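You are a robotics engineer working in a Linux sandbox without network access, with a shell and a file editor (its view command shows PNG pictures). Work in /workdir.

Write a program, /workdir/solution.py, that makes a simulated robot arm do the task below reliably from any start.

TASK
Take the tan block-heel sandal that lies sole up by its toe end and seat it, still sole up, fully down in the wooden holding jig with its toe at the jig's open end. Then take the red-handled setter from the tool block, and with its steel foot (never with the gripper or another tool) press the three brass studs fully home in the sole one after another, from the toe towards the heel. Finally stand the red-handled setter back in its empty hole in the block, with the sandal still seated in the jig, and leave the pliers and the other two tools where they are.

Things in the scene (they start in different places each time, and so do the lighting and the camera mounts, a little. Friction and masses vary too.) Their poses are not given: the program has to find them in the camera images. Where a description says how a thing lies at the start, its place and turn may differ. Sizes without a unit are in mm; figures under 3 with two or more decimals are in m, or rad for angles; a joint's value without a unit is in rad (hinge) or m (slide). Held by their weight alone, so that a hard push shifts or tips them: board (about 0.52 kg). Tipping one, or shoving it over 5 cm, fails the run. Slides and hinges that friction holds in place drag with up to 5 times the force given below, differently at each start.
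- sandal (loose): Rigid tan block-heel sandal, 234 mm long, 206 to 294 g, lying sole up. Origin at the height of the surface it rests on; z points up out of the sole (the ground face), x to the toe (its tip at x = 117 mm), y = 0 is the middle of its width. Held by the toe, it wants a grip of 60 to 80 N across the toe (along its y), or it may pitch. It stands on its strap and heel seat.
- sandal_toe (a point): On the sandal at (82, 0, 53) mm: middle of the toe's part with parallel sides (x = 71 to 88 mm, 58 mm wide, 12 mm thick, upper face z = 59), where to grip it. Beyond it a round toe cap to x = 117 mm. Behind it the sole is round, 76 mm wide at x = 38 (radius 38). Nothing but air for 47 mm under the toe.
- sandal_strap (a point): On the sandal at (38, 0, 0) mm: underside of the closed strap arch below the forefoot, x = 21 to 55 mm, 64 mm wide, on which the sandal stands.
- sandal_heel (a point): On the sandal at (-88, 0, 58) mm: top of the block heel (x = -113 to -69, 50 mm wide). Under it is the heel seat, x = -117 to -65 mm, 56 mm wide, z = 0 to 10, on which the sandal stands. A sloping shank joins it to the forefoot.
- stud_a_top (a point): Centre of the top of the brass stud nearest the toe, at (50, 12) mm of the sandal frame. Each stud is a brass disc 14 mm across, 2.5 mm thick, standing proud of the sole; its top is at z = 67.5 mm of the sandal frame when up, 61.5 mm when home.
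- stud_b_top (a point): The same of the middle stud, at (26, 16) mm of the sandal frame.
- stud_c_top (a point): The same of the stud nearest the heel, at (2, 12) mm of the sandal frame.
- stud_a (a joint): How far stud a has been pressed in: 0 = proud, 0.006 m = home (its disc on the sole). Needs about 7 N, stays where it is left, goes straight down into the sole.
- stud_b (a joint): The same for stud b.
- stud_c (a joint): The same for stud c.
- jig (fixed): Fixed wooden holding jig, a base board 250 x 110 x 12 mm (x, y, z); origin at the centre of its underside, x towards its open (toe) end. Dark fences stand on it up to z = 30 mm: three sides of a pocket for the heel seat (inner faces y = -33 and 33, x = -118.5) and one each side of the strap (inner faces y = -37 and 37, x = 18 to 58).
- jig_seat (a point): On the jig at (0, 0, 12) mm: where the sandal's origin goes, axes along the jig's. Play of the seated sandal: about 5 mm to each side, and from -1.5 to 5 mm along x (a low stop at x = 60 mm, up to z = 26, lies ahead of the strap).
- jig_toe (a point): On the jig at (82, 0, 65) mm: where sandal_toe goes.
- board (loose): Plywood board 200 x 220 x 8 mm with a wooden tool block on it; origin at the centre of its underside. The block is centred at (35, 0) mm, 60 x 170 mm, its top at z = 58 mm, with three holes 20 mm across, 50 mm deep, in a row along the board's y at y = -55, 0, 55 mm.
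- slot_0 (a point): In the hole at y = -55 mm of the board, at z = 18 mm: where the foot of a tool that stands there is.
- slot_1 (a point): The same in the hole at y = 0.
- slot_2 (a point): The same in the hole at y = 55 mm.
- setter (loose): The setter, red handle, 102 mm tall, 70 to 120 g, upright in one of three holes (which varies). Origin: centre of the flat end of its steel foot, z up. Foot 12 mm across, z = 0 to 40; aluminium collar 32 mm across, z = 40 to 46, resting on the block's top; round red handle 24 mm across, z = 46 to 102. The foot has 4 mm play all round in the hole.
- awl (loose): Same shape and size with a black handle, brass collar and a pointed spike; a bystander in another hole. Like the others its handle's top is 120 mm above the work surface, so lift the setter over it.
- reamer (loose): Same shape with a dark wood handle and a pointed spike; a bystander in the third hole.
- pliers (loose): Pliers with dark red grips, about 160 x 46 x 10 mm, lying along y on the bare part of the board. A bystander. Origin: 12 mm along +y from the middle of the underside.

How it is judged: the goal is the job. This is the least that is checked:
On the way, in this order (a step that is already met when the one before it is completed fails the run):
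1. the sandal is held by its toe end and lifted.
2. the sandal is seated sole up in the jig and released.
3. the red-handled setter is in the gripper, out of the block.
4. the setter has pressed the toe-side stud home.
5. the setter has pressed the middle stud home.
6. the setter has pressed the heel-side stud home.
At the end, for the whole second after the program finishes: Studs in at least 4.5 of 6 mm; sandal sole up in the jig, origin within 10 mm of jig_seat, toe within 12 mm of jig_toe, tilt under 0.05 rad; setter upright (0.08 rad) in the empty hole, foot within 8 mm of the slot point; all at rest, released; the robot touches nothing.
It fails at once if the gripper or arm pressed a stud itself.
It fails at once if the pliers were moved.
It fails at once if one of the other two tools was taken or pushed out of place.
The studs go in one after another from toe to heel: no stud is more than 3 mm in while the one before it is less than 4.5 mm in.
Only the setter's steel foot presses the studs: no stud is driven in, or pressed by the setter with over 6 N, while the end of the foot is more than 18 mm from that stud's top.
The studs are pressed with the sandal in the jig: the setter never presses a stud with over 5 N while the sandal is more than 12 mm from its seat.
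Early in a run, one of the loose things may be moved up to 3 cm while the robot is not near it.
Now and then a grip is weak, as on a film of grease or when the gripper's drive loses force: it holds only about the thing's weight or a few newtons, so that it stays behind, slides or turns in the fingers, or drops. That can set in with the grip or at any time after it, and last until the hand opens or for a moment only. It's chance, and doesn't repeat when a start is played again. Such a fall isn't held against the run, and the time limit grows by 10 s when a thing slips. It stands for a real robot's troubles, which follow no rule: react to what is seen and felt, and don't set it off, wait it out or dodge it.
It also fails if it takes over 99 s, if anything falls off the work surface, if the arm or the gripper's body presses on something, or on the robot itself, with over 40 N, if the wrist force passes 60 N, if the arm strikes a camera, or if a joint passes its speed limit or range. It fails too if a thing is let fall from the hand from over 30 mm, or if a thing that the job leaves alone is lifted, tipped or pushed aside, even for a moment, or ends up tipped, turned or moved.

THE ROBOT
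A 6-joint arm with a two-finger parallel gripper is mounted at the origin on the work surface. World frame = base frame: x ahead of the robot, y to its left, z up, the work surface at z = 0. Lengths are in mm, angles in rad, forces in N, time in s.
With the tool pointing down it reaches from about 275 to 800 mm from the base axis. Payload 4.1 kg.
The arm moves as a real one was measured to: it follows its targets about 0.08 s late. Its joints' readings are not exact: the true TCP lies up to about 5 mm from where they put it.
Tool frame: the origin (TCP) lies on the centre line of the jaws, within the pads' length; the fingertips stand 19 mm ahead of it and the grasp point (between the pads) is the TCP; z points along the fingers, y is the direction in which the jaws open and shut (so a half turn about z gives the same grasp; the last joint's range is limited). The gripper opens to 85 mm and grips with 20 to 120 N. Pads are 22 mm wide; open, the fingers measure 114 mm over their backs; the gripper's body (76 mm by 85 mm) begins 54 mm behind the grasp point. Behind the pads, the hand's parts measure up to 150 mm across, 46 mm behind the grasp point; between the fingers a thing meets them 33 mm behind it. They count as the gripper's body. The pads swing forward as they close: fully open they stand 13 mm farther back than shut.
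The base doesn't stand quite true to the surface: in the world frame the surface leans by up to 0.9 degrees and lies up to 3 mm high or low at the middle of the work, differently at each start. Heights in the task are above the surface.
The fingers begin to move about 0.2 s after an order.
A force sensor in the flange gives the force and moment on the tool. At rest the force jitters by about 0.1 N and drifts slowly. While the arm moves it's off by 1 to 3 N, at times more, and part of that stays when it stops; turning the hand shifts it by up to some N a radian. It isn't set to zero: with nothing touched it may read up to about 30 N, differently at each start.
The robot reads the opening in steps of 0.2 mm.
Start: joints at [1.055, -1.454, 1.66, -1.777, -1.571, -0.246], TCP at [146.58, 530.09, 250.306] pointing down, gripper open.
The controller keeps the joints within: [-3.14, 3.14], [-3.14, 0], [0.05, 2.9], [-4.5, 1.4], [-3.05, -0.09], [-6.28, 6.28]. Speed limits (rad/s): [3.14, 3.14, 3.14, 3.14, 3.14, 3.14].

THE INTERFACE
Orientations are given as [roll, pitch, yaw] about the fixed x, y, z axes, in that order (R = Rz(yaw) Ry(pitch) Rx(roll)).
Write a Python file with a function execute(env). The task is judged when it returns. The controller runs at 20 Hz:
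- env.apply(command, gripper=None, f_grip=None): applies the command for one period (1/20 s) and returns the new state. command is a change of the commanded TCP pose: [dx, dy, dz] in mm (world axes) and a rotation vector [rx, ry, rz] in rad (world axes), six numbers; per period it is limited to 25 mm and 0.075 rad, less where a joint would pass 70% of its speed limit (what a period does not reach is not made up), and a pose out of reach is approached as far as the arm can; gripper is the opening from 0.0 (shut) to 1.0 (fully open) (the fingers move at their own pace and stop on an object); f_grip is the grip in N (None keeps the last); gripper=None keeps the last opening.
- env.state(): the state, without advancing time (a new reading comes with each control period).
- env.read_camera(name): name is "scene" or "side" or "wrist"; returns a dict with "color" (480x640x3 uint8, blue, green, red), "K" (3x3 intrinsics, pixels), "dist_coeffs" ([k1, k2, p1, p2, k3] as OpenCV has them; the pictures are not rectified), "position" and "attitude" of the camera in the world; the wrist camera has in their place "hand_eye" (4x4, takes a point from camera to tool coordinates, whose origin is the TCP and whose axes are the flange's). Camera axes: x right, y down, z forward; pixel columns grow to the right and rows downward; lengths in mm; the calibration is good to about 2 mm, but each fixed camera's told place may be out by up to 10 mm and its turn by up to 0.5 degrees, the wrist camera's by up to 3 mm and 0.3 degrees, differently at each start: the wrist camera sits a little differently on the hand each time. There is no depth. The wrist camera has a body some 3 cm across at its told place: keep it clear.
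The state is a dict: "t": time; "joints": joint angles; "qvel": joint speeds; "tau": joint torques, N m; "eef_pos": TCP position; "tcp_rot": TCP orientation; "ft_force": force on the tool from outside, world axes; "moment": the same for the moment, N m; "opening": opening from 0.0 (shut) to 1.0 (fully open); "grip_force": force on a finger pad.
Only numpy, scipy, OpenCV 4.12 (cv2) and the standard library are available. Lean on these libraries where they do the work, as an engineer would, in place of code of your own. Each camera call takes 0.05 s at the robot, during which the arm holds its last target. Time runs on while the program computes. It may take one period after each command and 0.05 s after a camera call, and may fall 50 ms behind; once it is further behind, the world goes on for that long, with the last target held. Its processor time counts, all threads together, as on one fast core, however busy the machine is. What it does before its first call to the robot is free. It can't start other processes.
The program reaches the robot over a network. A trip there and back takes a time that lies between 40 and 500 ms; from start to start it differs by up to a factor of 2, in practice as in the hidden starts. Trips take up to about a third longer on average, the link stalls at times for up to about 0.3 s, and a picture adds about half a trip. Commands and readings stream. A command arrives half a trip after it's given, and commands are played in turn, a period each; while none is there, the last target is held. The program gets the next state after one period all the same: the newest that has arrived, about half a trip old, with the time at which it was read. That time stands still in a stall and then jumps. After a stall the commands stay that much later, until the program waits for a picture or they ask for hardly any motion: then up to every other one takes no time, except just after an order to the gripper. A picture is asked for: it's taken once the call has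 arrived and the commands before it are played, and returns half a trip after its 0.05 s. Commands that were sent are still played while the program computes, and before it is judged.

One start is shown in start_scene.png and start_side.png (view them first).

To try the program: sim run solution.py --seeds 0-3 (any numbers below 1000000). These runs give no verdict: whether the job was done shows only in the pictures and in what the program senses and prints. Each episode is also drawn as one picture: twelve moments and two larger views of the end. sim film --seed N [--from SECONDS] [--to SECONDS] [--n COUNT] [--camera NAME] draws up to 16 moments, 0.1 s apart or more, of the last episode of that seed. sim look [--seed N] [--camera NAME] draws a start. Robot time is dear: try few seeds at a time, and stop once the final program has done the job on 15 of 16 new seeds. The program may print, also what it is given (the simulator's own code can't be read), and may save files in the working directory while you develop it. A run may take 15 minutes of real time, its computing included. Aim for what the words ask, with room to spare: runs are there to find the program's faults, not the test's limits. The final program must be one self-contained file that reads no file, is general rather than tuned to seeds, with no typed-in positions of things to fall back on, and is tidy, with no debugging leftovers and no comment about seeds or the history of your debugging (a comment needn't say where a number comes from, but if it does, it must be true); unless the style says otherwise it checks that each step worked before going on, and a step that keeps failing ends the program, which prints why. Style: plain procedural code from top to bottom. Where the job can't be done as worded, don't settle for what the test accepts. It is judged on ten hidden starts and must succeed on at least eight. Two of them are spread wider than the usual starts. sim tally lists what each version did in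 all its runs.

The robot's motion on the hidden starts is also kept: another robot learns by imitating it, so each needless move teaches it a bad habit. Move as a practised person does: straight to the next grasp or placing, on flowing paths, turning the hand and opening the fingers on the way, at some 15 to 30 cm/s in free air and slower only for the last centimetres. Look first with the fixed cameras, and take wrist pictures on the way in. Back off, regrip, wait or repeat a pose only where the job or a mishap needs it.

View /workdir/start_scene.png

View /workdir/start_side.png

```bash
cd /workdir; ls -la; sim --help; sim run --help; sim look --help; sim film --help; nproc; python3 -V
```

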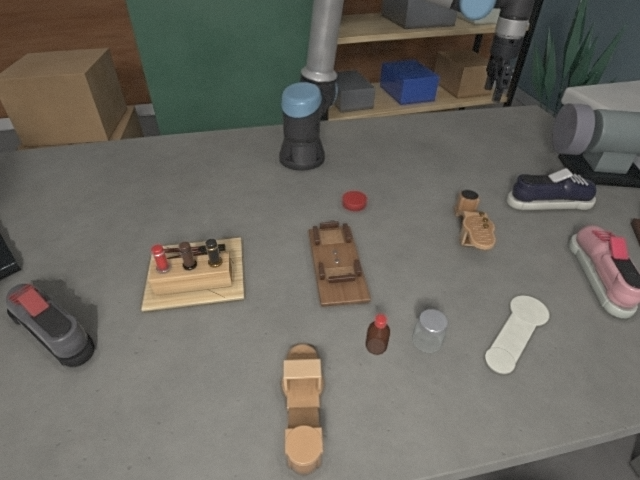

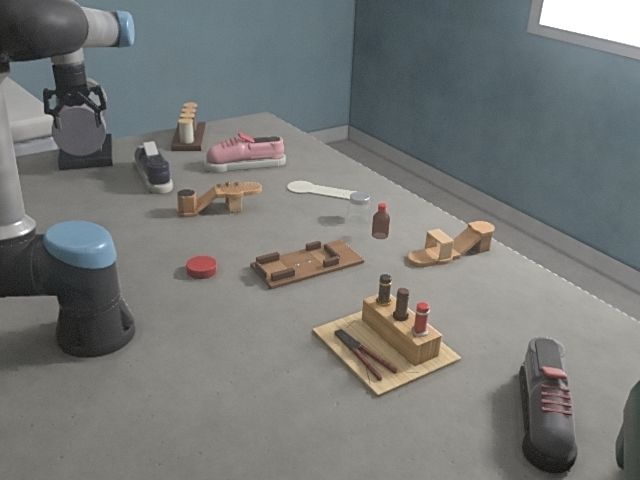

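```text
total 784
drwxr-xr-x  3 agent agent   4096 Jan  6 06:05 .
drwxr-xr-x 23 root  root    4096 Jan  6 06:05 ..
drwxr-xr-x  2 agent agent   4096 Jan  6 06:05 pics
-rw-r--r--  1 agent agent 396293 Jan  1  1970 start_scene.png
-rw-r--r--  1 agent agent 392054 Jan  1  1970 start_side.png
usage: sim [-h] {run,look,film,tally} ...

positional arguments:
  {run,look,film,tally}

options:
  -h, --help            show this help message and exit
usage: sim run [-h] [--seeds SEEDS] [--film] program

positional arguments:
  program

options:
  -h, --help     show this help message and exit
  --seeds SEEDS
  --film
usage: sim look [-h] [--seed SEED] [--camera CAMERA]

options:
  -h, --help       show this help message and exit
  --seed SEED
  --camera CAMERA
usage: sim film [-h] [--seed SEED] [--from START] [--to STOP] [--n N]
                [--camera CAMERA]

options:
  -h, --help       show this help message and exit
  --seed SEED
  --from START
  --to STOP
  --n N
  --camera CAMERA
4
Python 3.13.15
```

```bash
cd /workdir; for s in 0 1 2; do sim look --seed $s; done; sim look --seed 0 --camera wrist; ls -la pics; sim tally; python3 -c "import cv2, scipy, numpy; print(cv2.__version__, scipy.__version__, numpy.__version__)"; pip list 2>/dev/null
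```

```text
picture: /workdir/pics/look_1.png
picture: /workdir/pics/look_2.png
picture: /workdir/pics/look_3.png
picture: /workdir/pics/look_4.png
total 1536
drwxr-xr-x 2 agent agent   4096 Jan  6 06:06 .
drwxr-xr-x 3 agent agent   4096 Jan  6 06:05 ..
-rw-r--r-- 1 agent agent 396788 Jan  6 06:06 look_1.png
-rw-r--r-- 1 agent agent 408713 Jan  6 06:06 look_2.png
-rw-r--r-- 1 agent agent 398408 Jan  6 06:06 look_3.png
-rw-r--r-- 1 agent agent 353501 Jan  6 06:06 look_4.png
no runs yet
4.12.0 1.16.1 2.3.5
```

View /workdir/pics/look_1.png

View /workdir/pics/look_2.png

View /workdir/pics/look_3.png

View /workdir/pics/look_4.png

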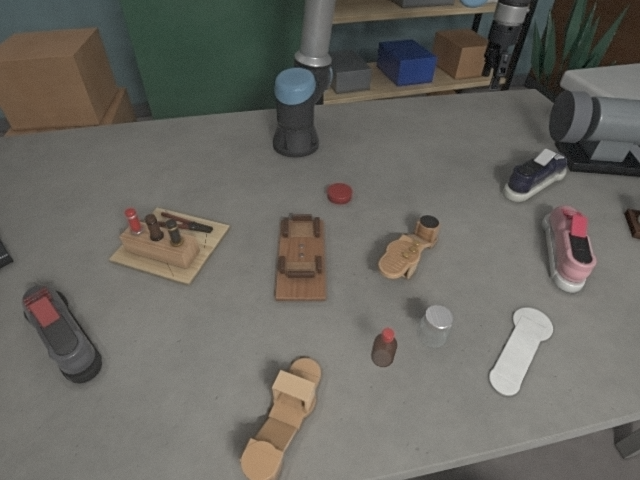

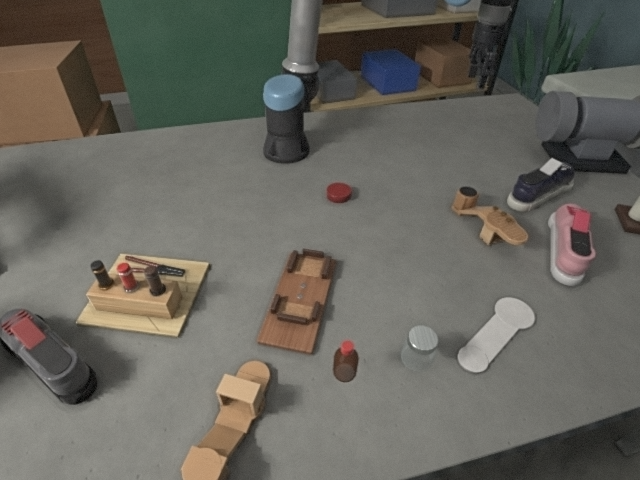

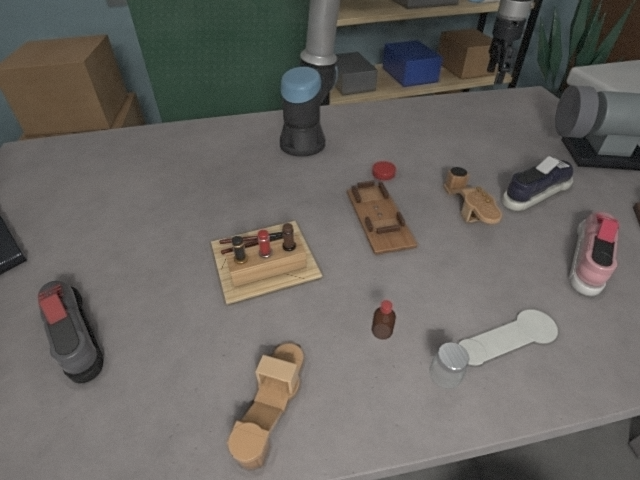

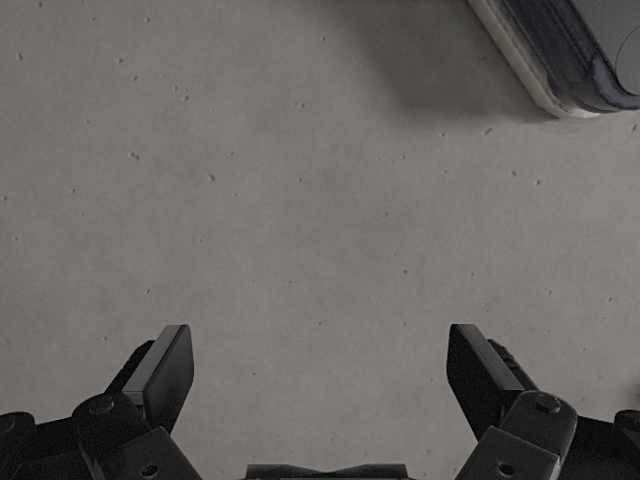

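```bash
cd /workdir; mkdir -p data; cat > probe0.py <<'E'
import pickle, glob, numpy as np, time
def execute(env):
    n=len(glob.glob('/workdir/data/s*.pkl'))
    d={'state':env.state()}
    for c in ('scene','side','wrist'):
        d[c]=env.read_camera(c); print(c, env.state()['t'])
    np.set_printoptions(precision=3,suppress=True)
    for c in ('scene','side','wrist'):
        print(c,{k:v for k,v in d[c].items() if k!='color'})
    print(d['state'])
    pickle.dump(d,open('/workdir/data/s%d_%d.pkl'%(n,time.time_ns()%100000),'wb'))
E
time sim run probe0.py --seeds 0-1; ls data
```

```text
seed 0: ran (2.2 s)
  peaks (forces smoothed over 0.04 s; joint_speed as a share of its limit): {'wrist_N': 0.02, 'joint_speed': 0.0}
  printed:
    scene 0.2167
    side 0.55
    wrist 0.825
    scene {'K': array([[402.076,   0.   , 312.188],
           [  0.   , 402.076, 238.556],
           [  0.   ,   0.   ,   1.   ]]), 'dist_coeffs': array([-0.055,  0.   ,  0.   ,  0.   ,  0.   ]), 'position': array([1134.271, -173.728,  713.485]), 'attitude': array([-2.346, -0.015,  1.38 ])}
    side {'K': array([[637.898,   0.   , 312.512],
           [  0.   , 637.898, 242.628],
           [  0.   ,   0.   ,   1.   ]]), 'dist_coeffs': array([-0.029,  0.   ,  0.   ,  0.   ,  0.   ]), 'position': array([ -204.838, -1101.26 ,   753.942]), 'attitude': array([-2.068,  0.   , -0.595])}
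    wrist {'K': array([[432.907,   0.   , 313.191],
           [  0.   , 432.907, 241.219],
           [  0.   ,   0.   ,   1.   ]]), 'dist_coeffs': array([0.025, 0.   , 0.   , 0.   , 0.   ]), 'hand_eye': array([[   0.   ,   -0.955,   -0.296,   74.871],
           [   1.   ,    0.   ,   -0.   ,    0.222],
           [   0.001,   -0.296,    0.955, -122.787],
           [   0.   ,    0.   ,    0.   ,    1.   ]])}
    {'t': 0.0, 'joints': array([ 1.055, -1.454,  1.66 , -1.777, -1.571, -0.246]), 'qvel': array([ 0.   , -0.   , -0.001, -0.   , -0.001, -0.   ]), 'tau': array([  0.002, -28.327, -22.608,  -2.519,  -0.019,   0.009]), 'eef_pos': array([146.584, 530.081, 250.296]), 'tcp_rot': array([-3.142,  0.   ,  1.301]), 'ft_force': array([  4.85 ,   8.873, -14.834]), 'moment': array([ 0.231, -0.287, -0.096]), 'grip_force': 0.0, 'opening': 1.001030444964871}
seed 1: ran (1.99 s)
  peaks (forces smoothed over 0.04 s; joint_speed as a share of its limit): {'wrist_N': 0.03, 'joint_speed': 0.0}
  printed:
    scene 0.1667
    side 0.4083
    wrist 0.6333
    scene {'K': array([[402.076,   0.   , 312.188],
           [  0.   , 402.076, 238.556],
           [  0.   ,   0.   ,   1.   ]]), 'dist_coeffs': array([-0.055,  0.   ,  0.   ,  0.   ,  0.   ]), 'position': array([1147.294, -189.72 ,  663.368]), 'attitude': array([-2.306, -0.004,  1.339])}
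    side {'K': array([[637.898,   0.   , 312.512],
           [  0.   , 637.898, 242.628],
           [  0.   ,   0.   ,   1.   ]]), 'dist_coeffs': array([-0.029,  0.   ,  0.   ,  0.   ,  0.   ]), 'position': array([ -196.014, -1080.036,   785.268]), 'attitude': array([-2.095,  0.034, -0.614])}
    wrist {'K': array([[432.907,   0.   , 313.191],
           [  0.   , 432.907, 241.219],
           [  0.   ,   0.   ,   1.   ]]), 'dist_coeffs': array([0.025, 0.   , 0.   , 0.   , 0.   ]), 'hand_eye': array([[   0.   ,   -0.955,   -0.296,   74.871],
           [   1.   ,    0.   ,   -0.   ,    0.219],
           [   0.001,   -0.296,    0.955, -122.782],
           [   0.   ,    0.   ,    0.   ,    1.   ]])}
    {'t': 0.0, 'joints': array([ 1.055, -1.453,  1.66 , -1.777, -1.571, -0.246]), 'qvel': array([ 0.   ,  0.   , -0.   , -0.001,  0.002,  0.   ]), 'tau': array([ -0.39 , -27.813, -22.679,  -2.539,  -0.004,   0.022]), 'eef_pos': array([146.575, 530.092, 250.297]), 'tcp_rot': array([3.142, 0.   , 1.301]), 'ft_force': array([ 1.198, -8.779, -3.834]), 'moment': array([-0.094,  0.032, -0.094]), 'grip_force': 0.0, 'opening': 1.001030444964871}
2 run
s0_42139.pkl
s0_95958.pkl

real	0m12.480s
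user	0m0.067s
sys	0m0.032s
```

```bash
cd /workdir; rm data/*; cat > probe0.py <<'E'
import pickle
def execute(env):
    d={c:env.read_camera(c) for c in ('scene','side')}
    key='%d'%(d['scene']['position'][0]*1000)
    print(key)
    pickle.dump(d,open('/workdir/data/k%s.pkl'%key,'wb'))
E
sim run probe0.py --seeds 0-15 > log0.txt; python3 - <<'E'
import re,os
t=open('/workdir/log0.txt').read()
for s,k in re.findall(r'seed (\d+):.*?printed:\s+(\d+)',t,re.S):
    os.rename(f'/workdir/data/k{k}.pkl',f'/workdir/data/start{s}.pkl')
import pickle,cv2,numpy as np
for cam in ('scene','side'):
    ims=[cv2.resize(pickle.load(open(f'/workdir/data/start{s}.pkl','rb'))[cam]['color'],(480,360),interpolation=cv2.INTER_AREA) for s in range(16)]
    cv2.imwrite(f'/workdir/m_{cam}.png',np.vstack([np.hstack(ims[i*4:i*4+4]) for i in range(4)]))
E
grep seed log0.txt|head -20
```

View /workdir/m_scene.png

View /workdir/m_side.png

```text
seed 0: ran (1.92 s)
seed 1: ran (1.77 s)
seed 2: ran (1.73 s)
seed 3: ran (1.78 s)
seed 4: ran (1.94 s)
seed 5: ran (1.73 s)
seed 6: ran (1.71 s)
seed 7: ran (1.88 s)
seed 8: ran (1.72 s)
seed 9: ran (1.94 s)
seed 10: ran (1.83 s)
seed 11: ran (1.72 s)
seed 12: ran (1.73 s)
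seed 13: ran (1.84 s)
seed 14: ran (1.93 s)
seed 15: ran (1.9 s)
```

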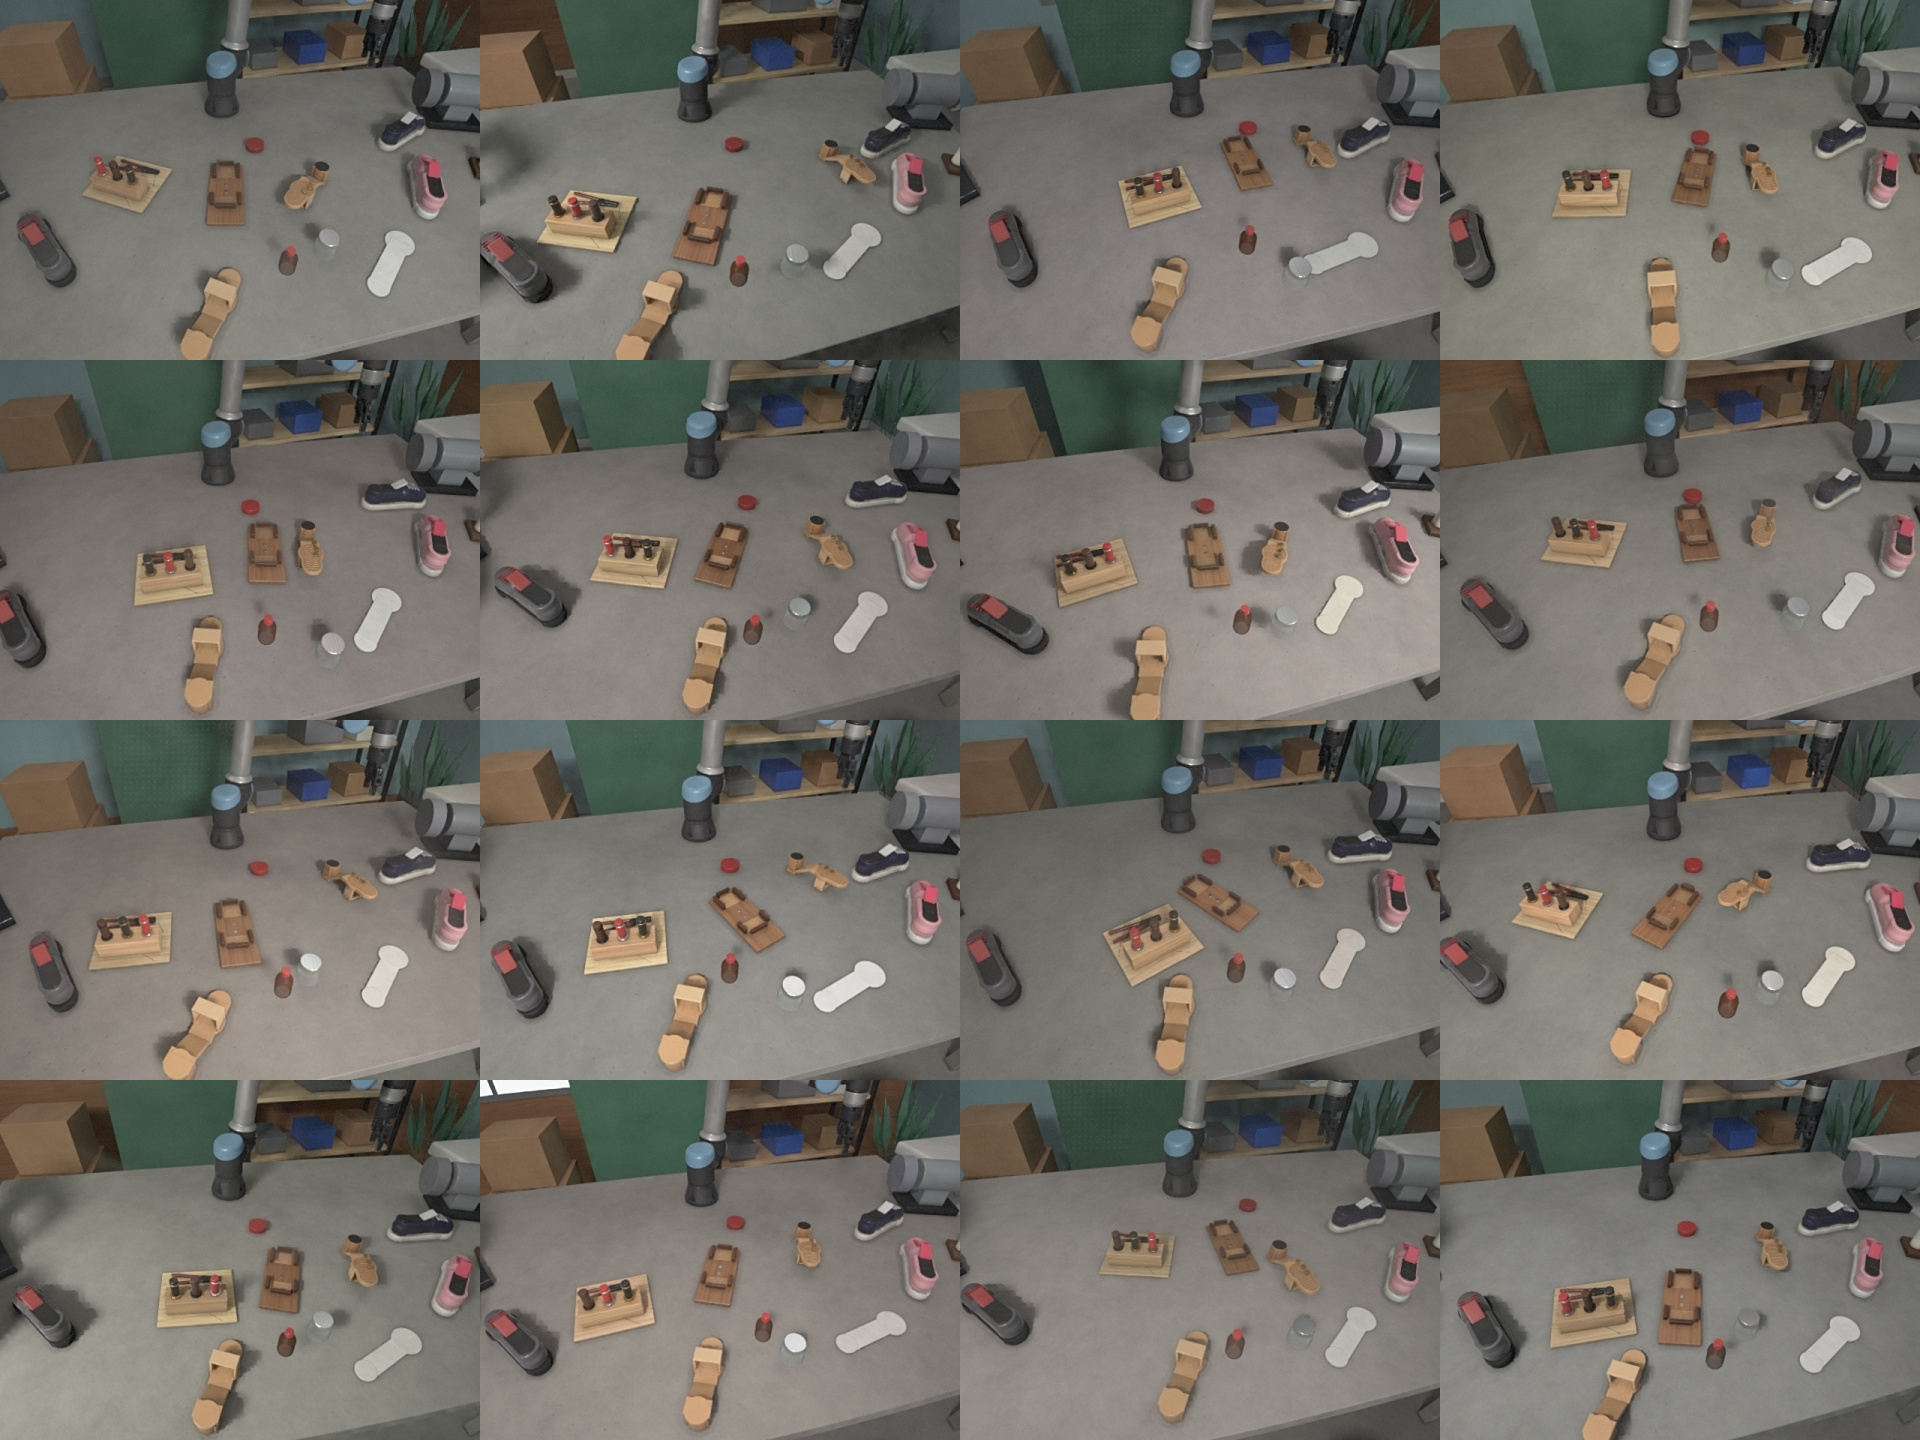

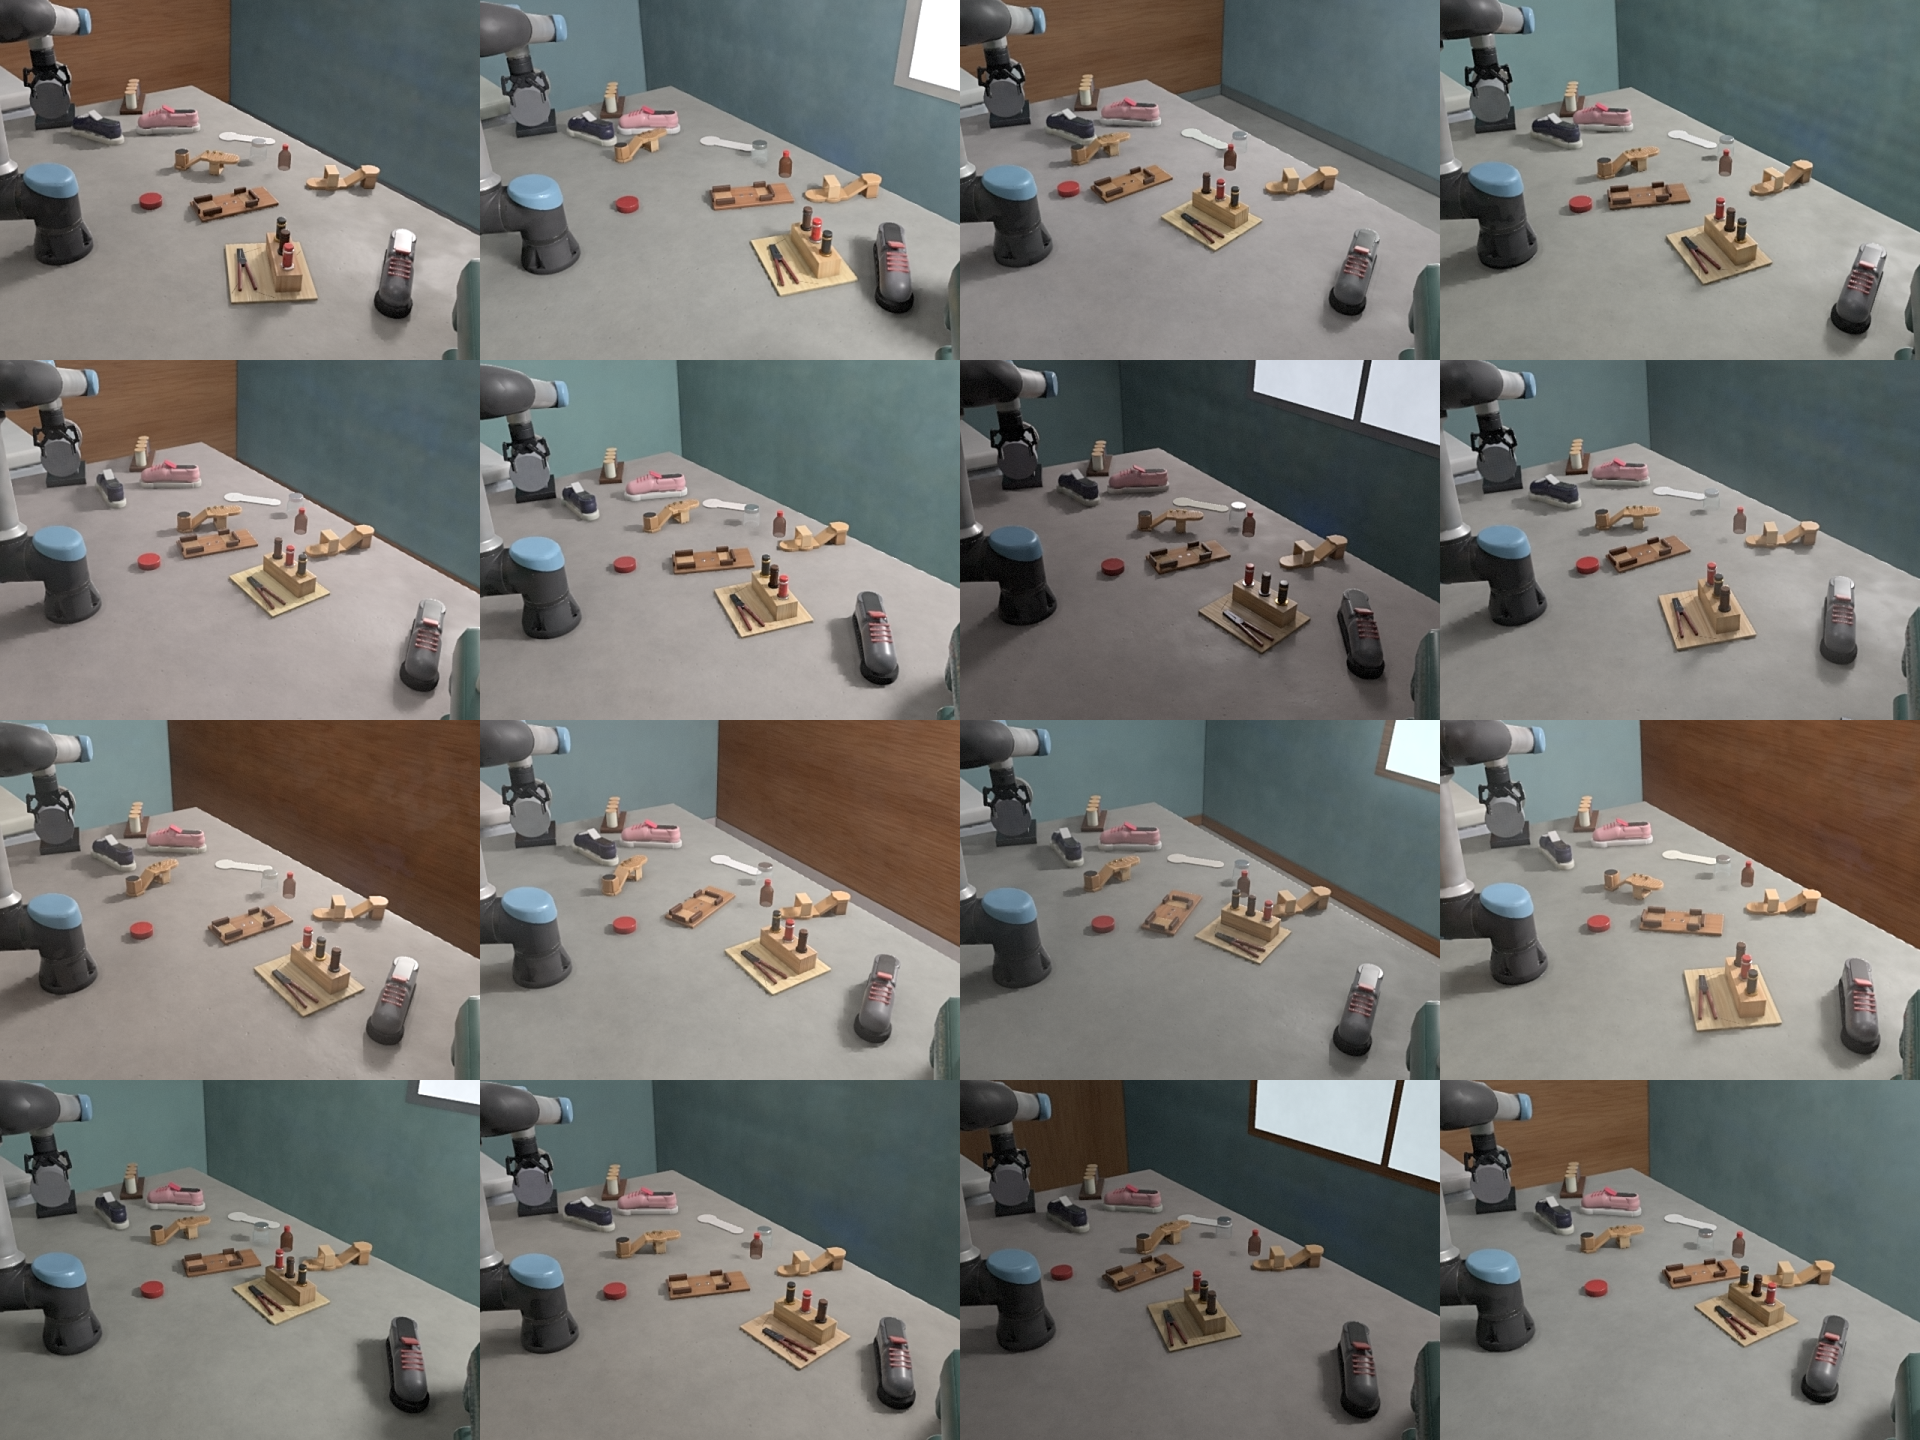

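```bash
cd /workdir; cat > t1.py <<'E'
import pickle,cv2,numpy as np
rows=[]
for s in (1,4,14):
    d=pickle.load(open(f'data/start{s}.pkl','rb'))
    im=d['scene']['color'][160:360,60:560]
    rows.append(cv2.resize(im,None,fx=3,fy=3,interpolation=cv2.INTER_CUBIC))
cv2.imwrite('v.png',np.vstack(rows))
ims=[]
for s in range(16):
    d=pickle.load(open(f'data/start{s}.pkl','rb'))
    f=cv2.GaussianBlur(d['scene']['color'],(0,0),.8).astype(np.float32)+4
    f/=np.median(f[200:450].reshape(-1,3),0)
    b,g,r=cv2.split(f)
    w=(r-b)/(r+b)
    ims.append(cv2.resize(np.clip(w*600,0,255).astype(np.uint8),(480,360),interpolation=cv2.INTER_AREA))
cv2.imwrite('v2.png',np.vstack([np.hstack(ims[i*4:i*4+4]) for i in range(4)]))
E
python3 t1.py
```

View /workdir/v.png

View /workdir/v2.png

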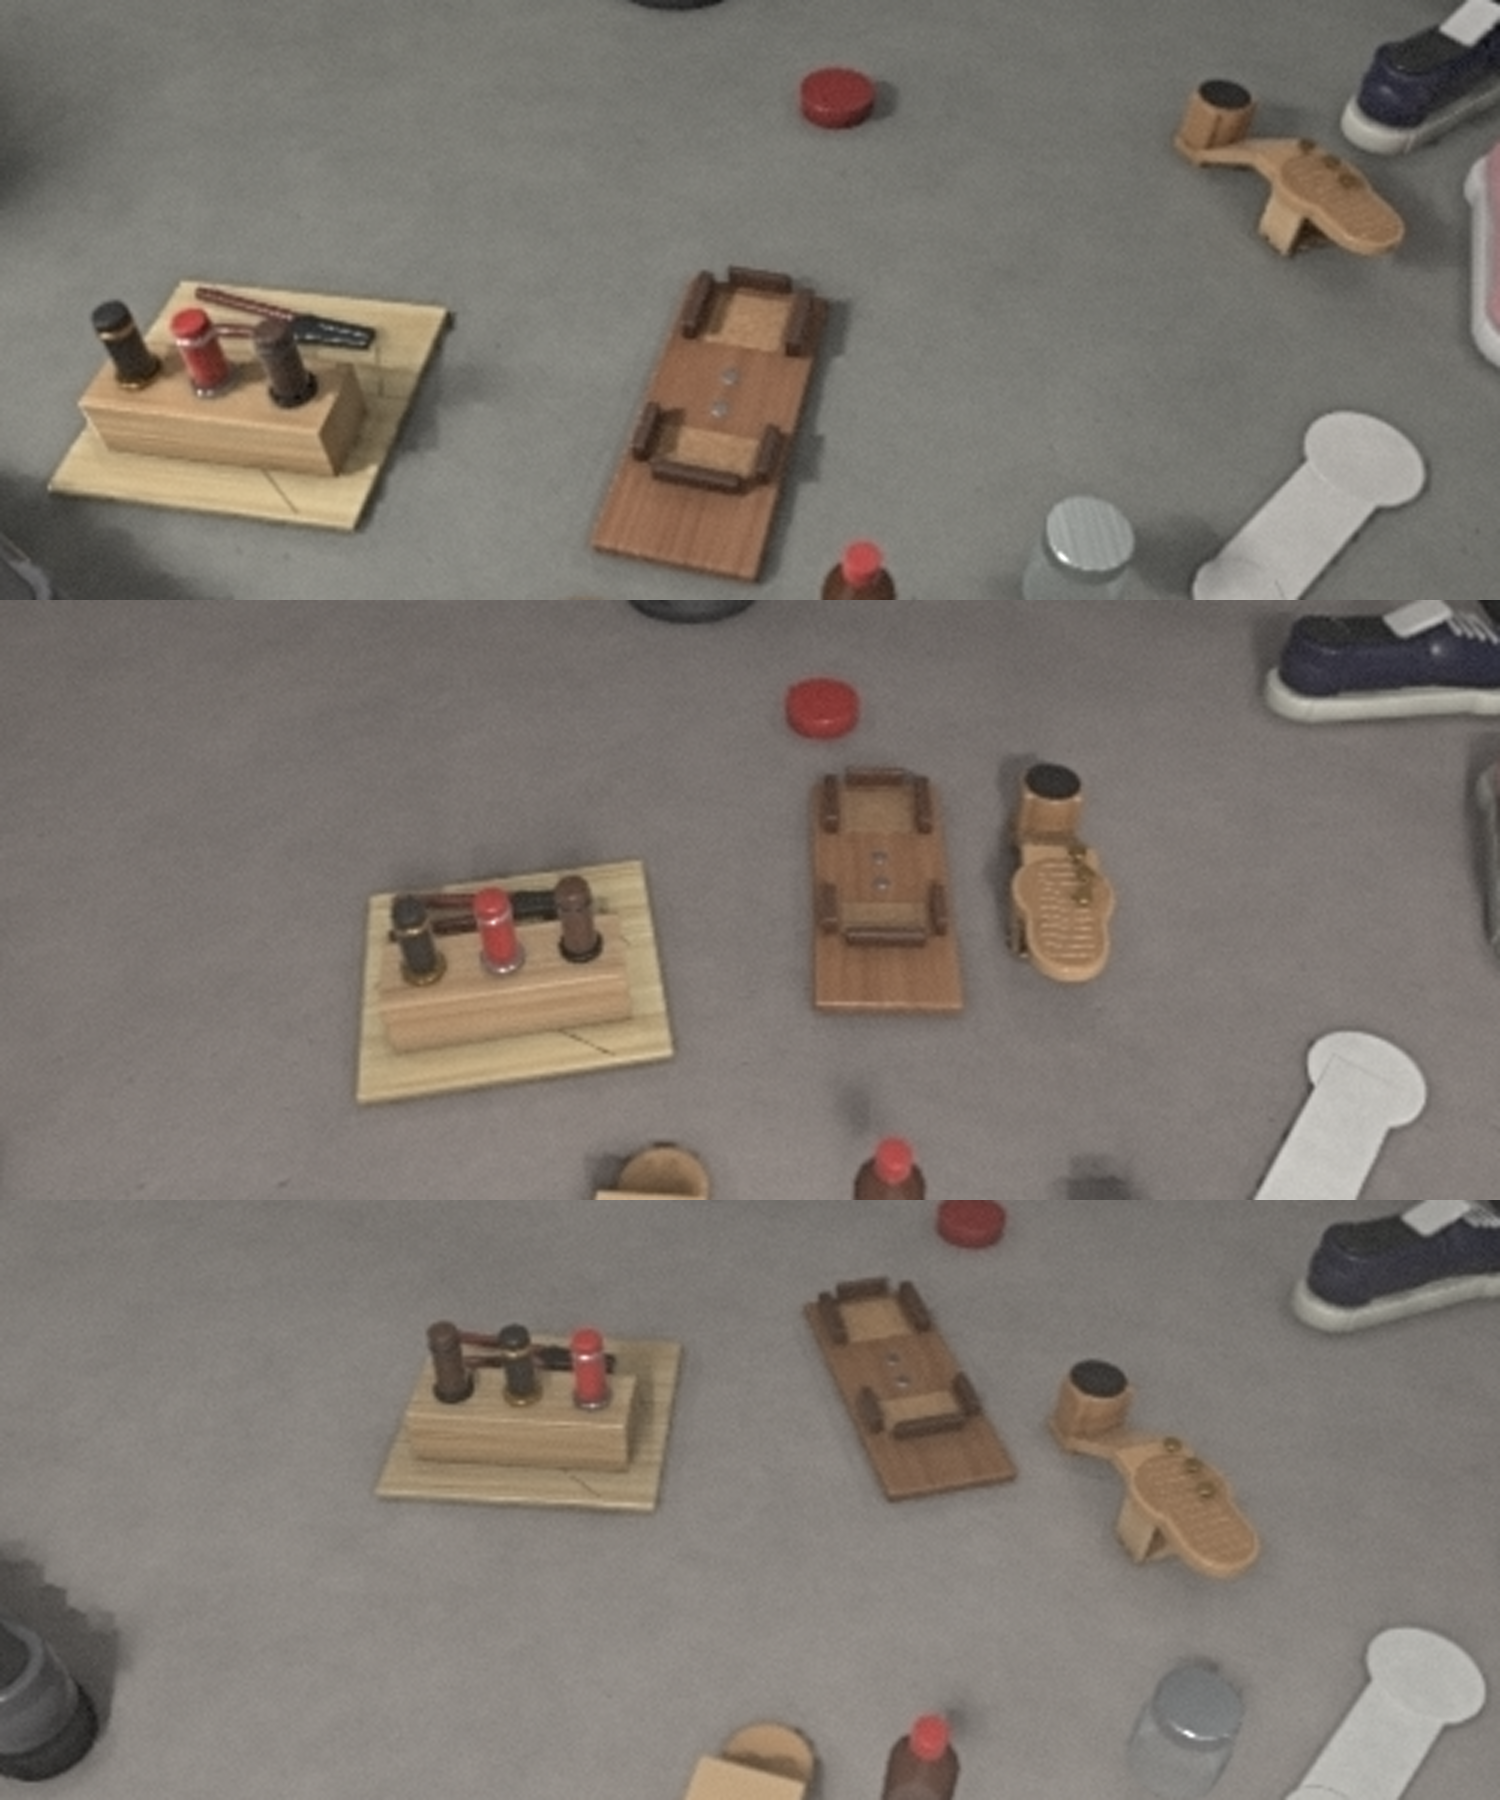

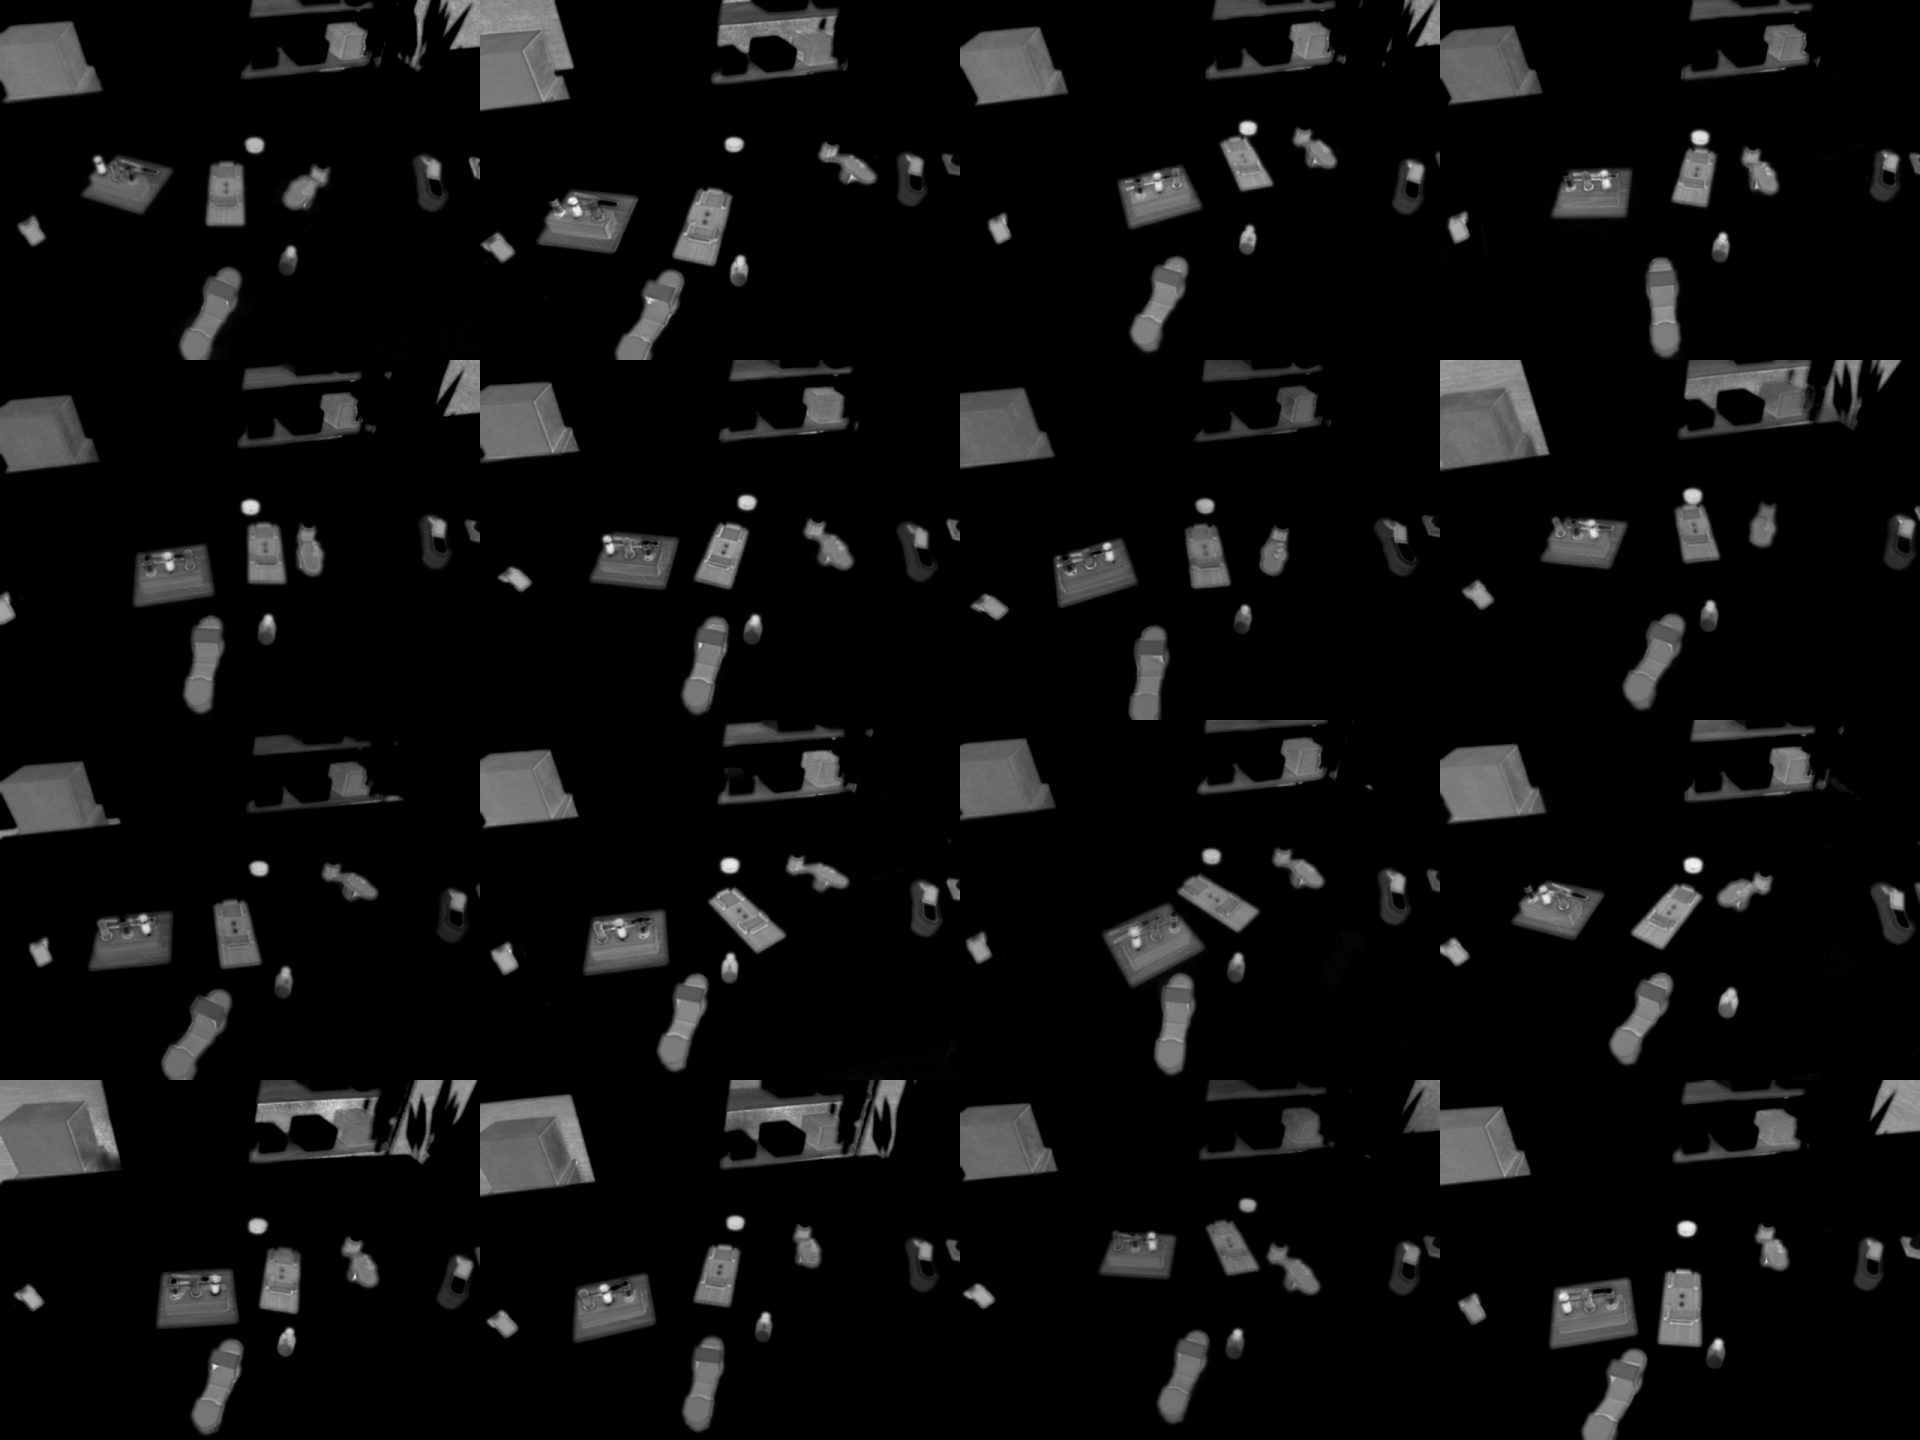

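```bash
cd /workdir; cat > t2.py <<'E'
import pickle,cv2,numpy as np
from scipy.spatial.transform import Rotation as Ro
d=pickle.load(open('data/start4.pkl','rb'))['scene']
R=Ro.from_euler('xyz',d['attitude']).as_matrix()
def bp(u,v,z):
    u=u/3+60;v=(v-600)/3+160
    p=cv2.undistortPoints(np.array([[[u,v]]],float),d['K'],d['dist_coeffs'])[0,0]
    r=R@[*p,1]; return (d['position']+r*(z-d['position'][2])/r[2]).round()
print('heel',bp(1052,780,58),'toe',bp(1072,975,59),'jig',bp(888,1005,12),bp(875,775,30),'tools',bp(408,905,120),bp(492,895,120),bp(573,885,120))
print('bottle',bp(893,1150,80),'cap',bp(822,700,20))
E
python3 t2.py
```

```text
heel [438. 235.  58.] toe [645. 168.  59.] jig [607.  48.  12.] [368. 103.  30.] tools [ 543. -277.  120.] [ 545. -221.  120.] [ 546. -165.  120.]
bottle [770.   2.  80.] cap [235.  87.  20.]
```

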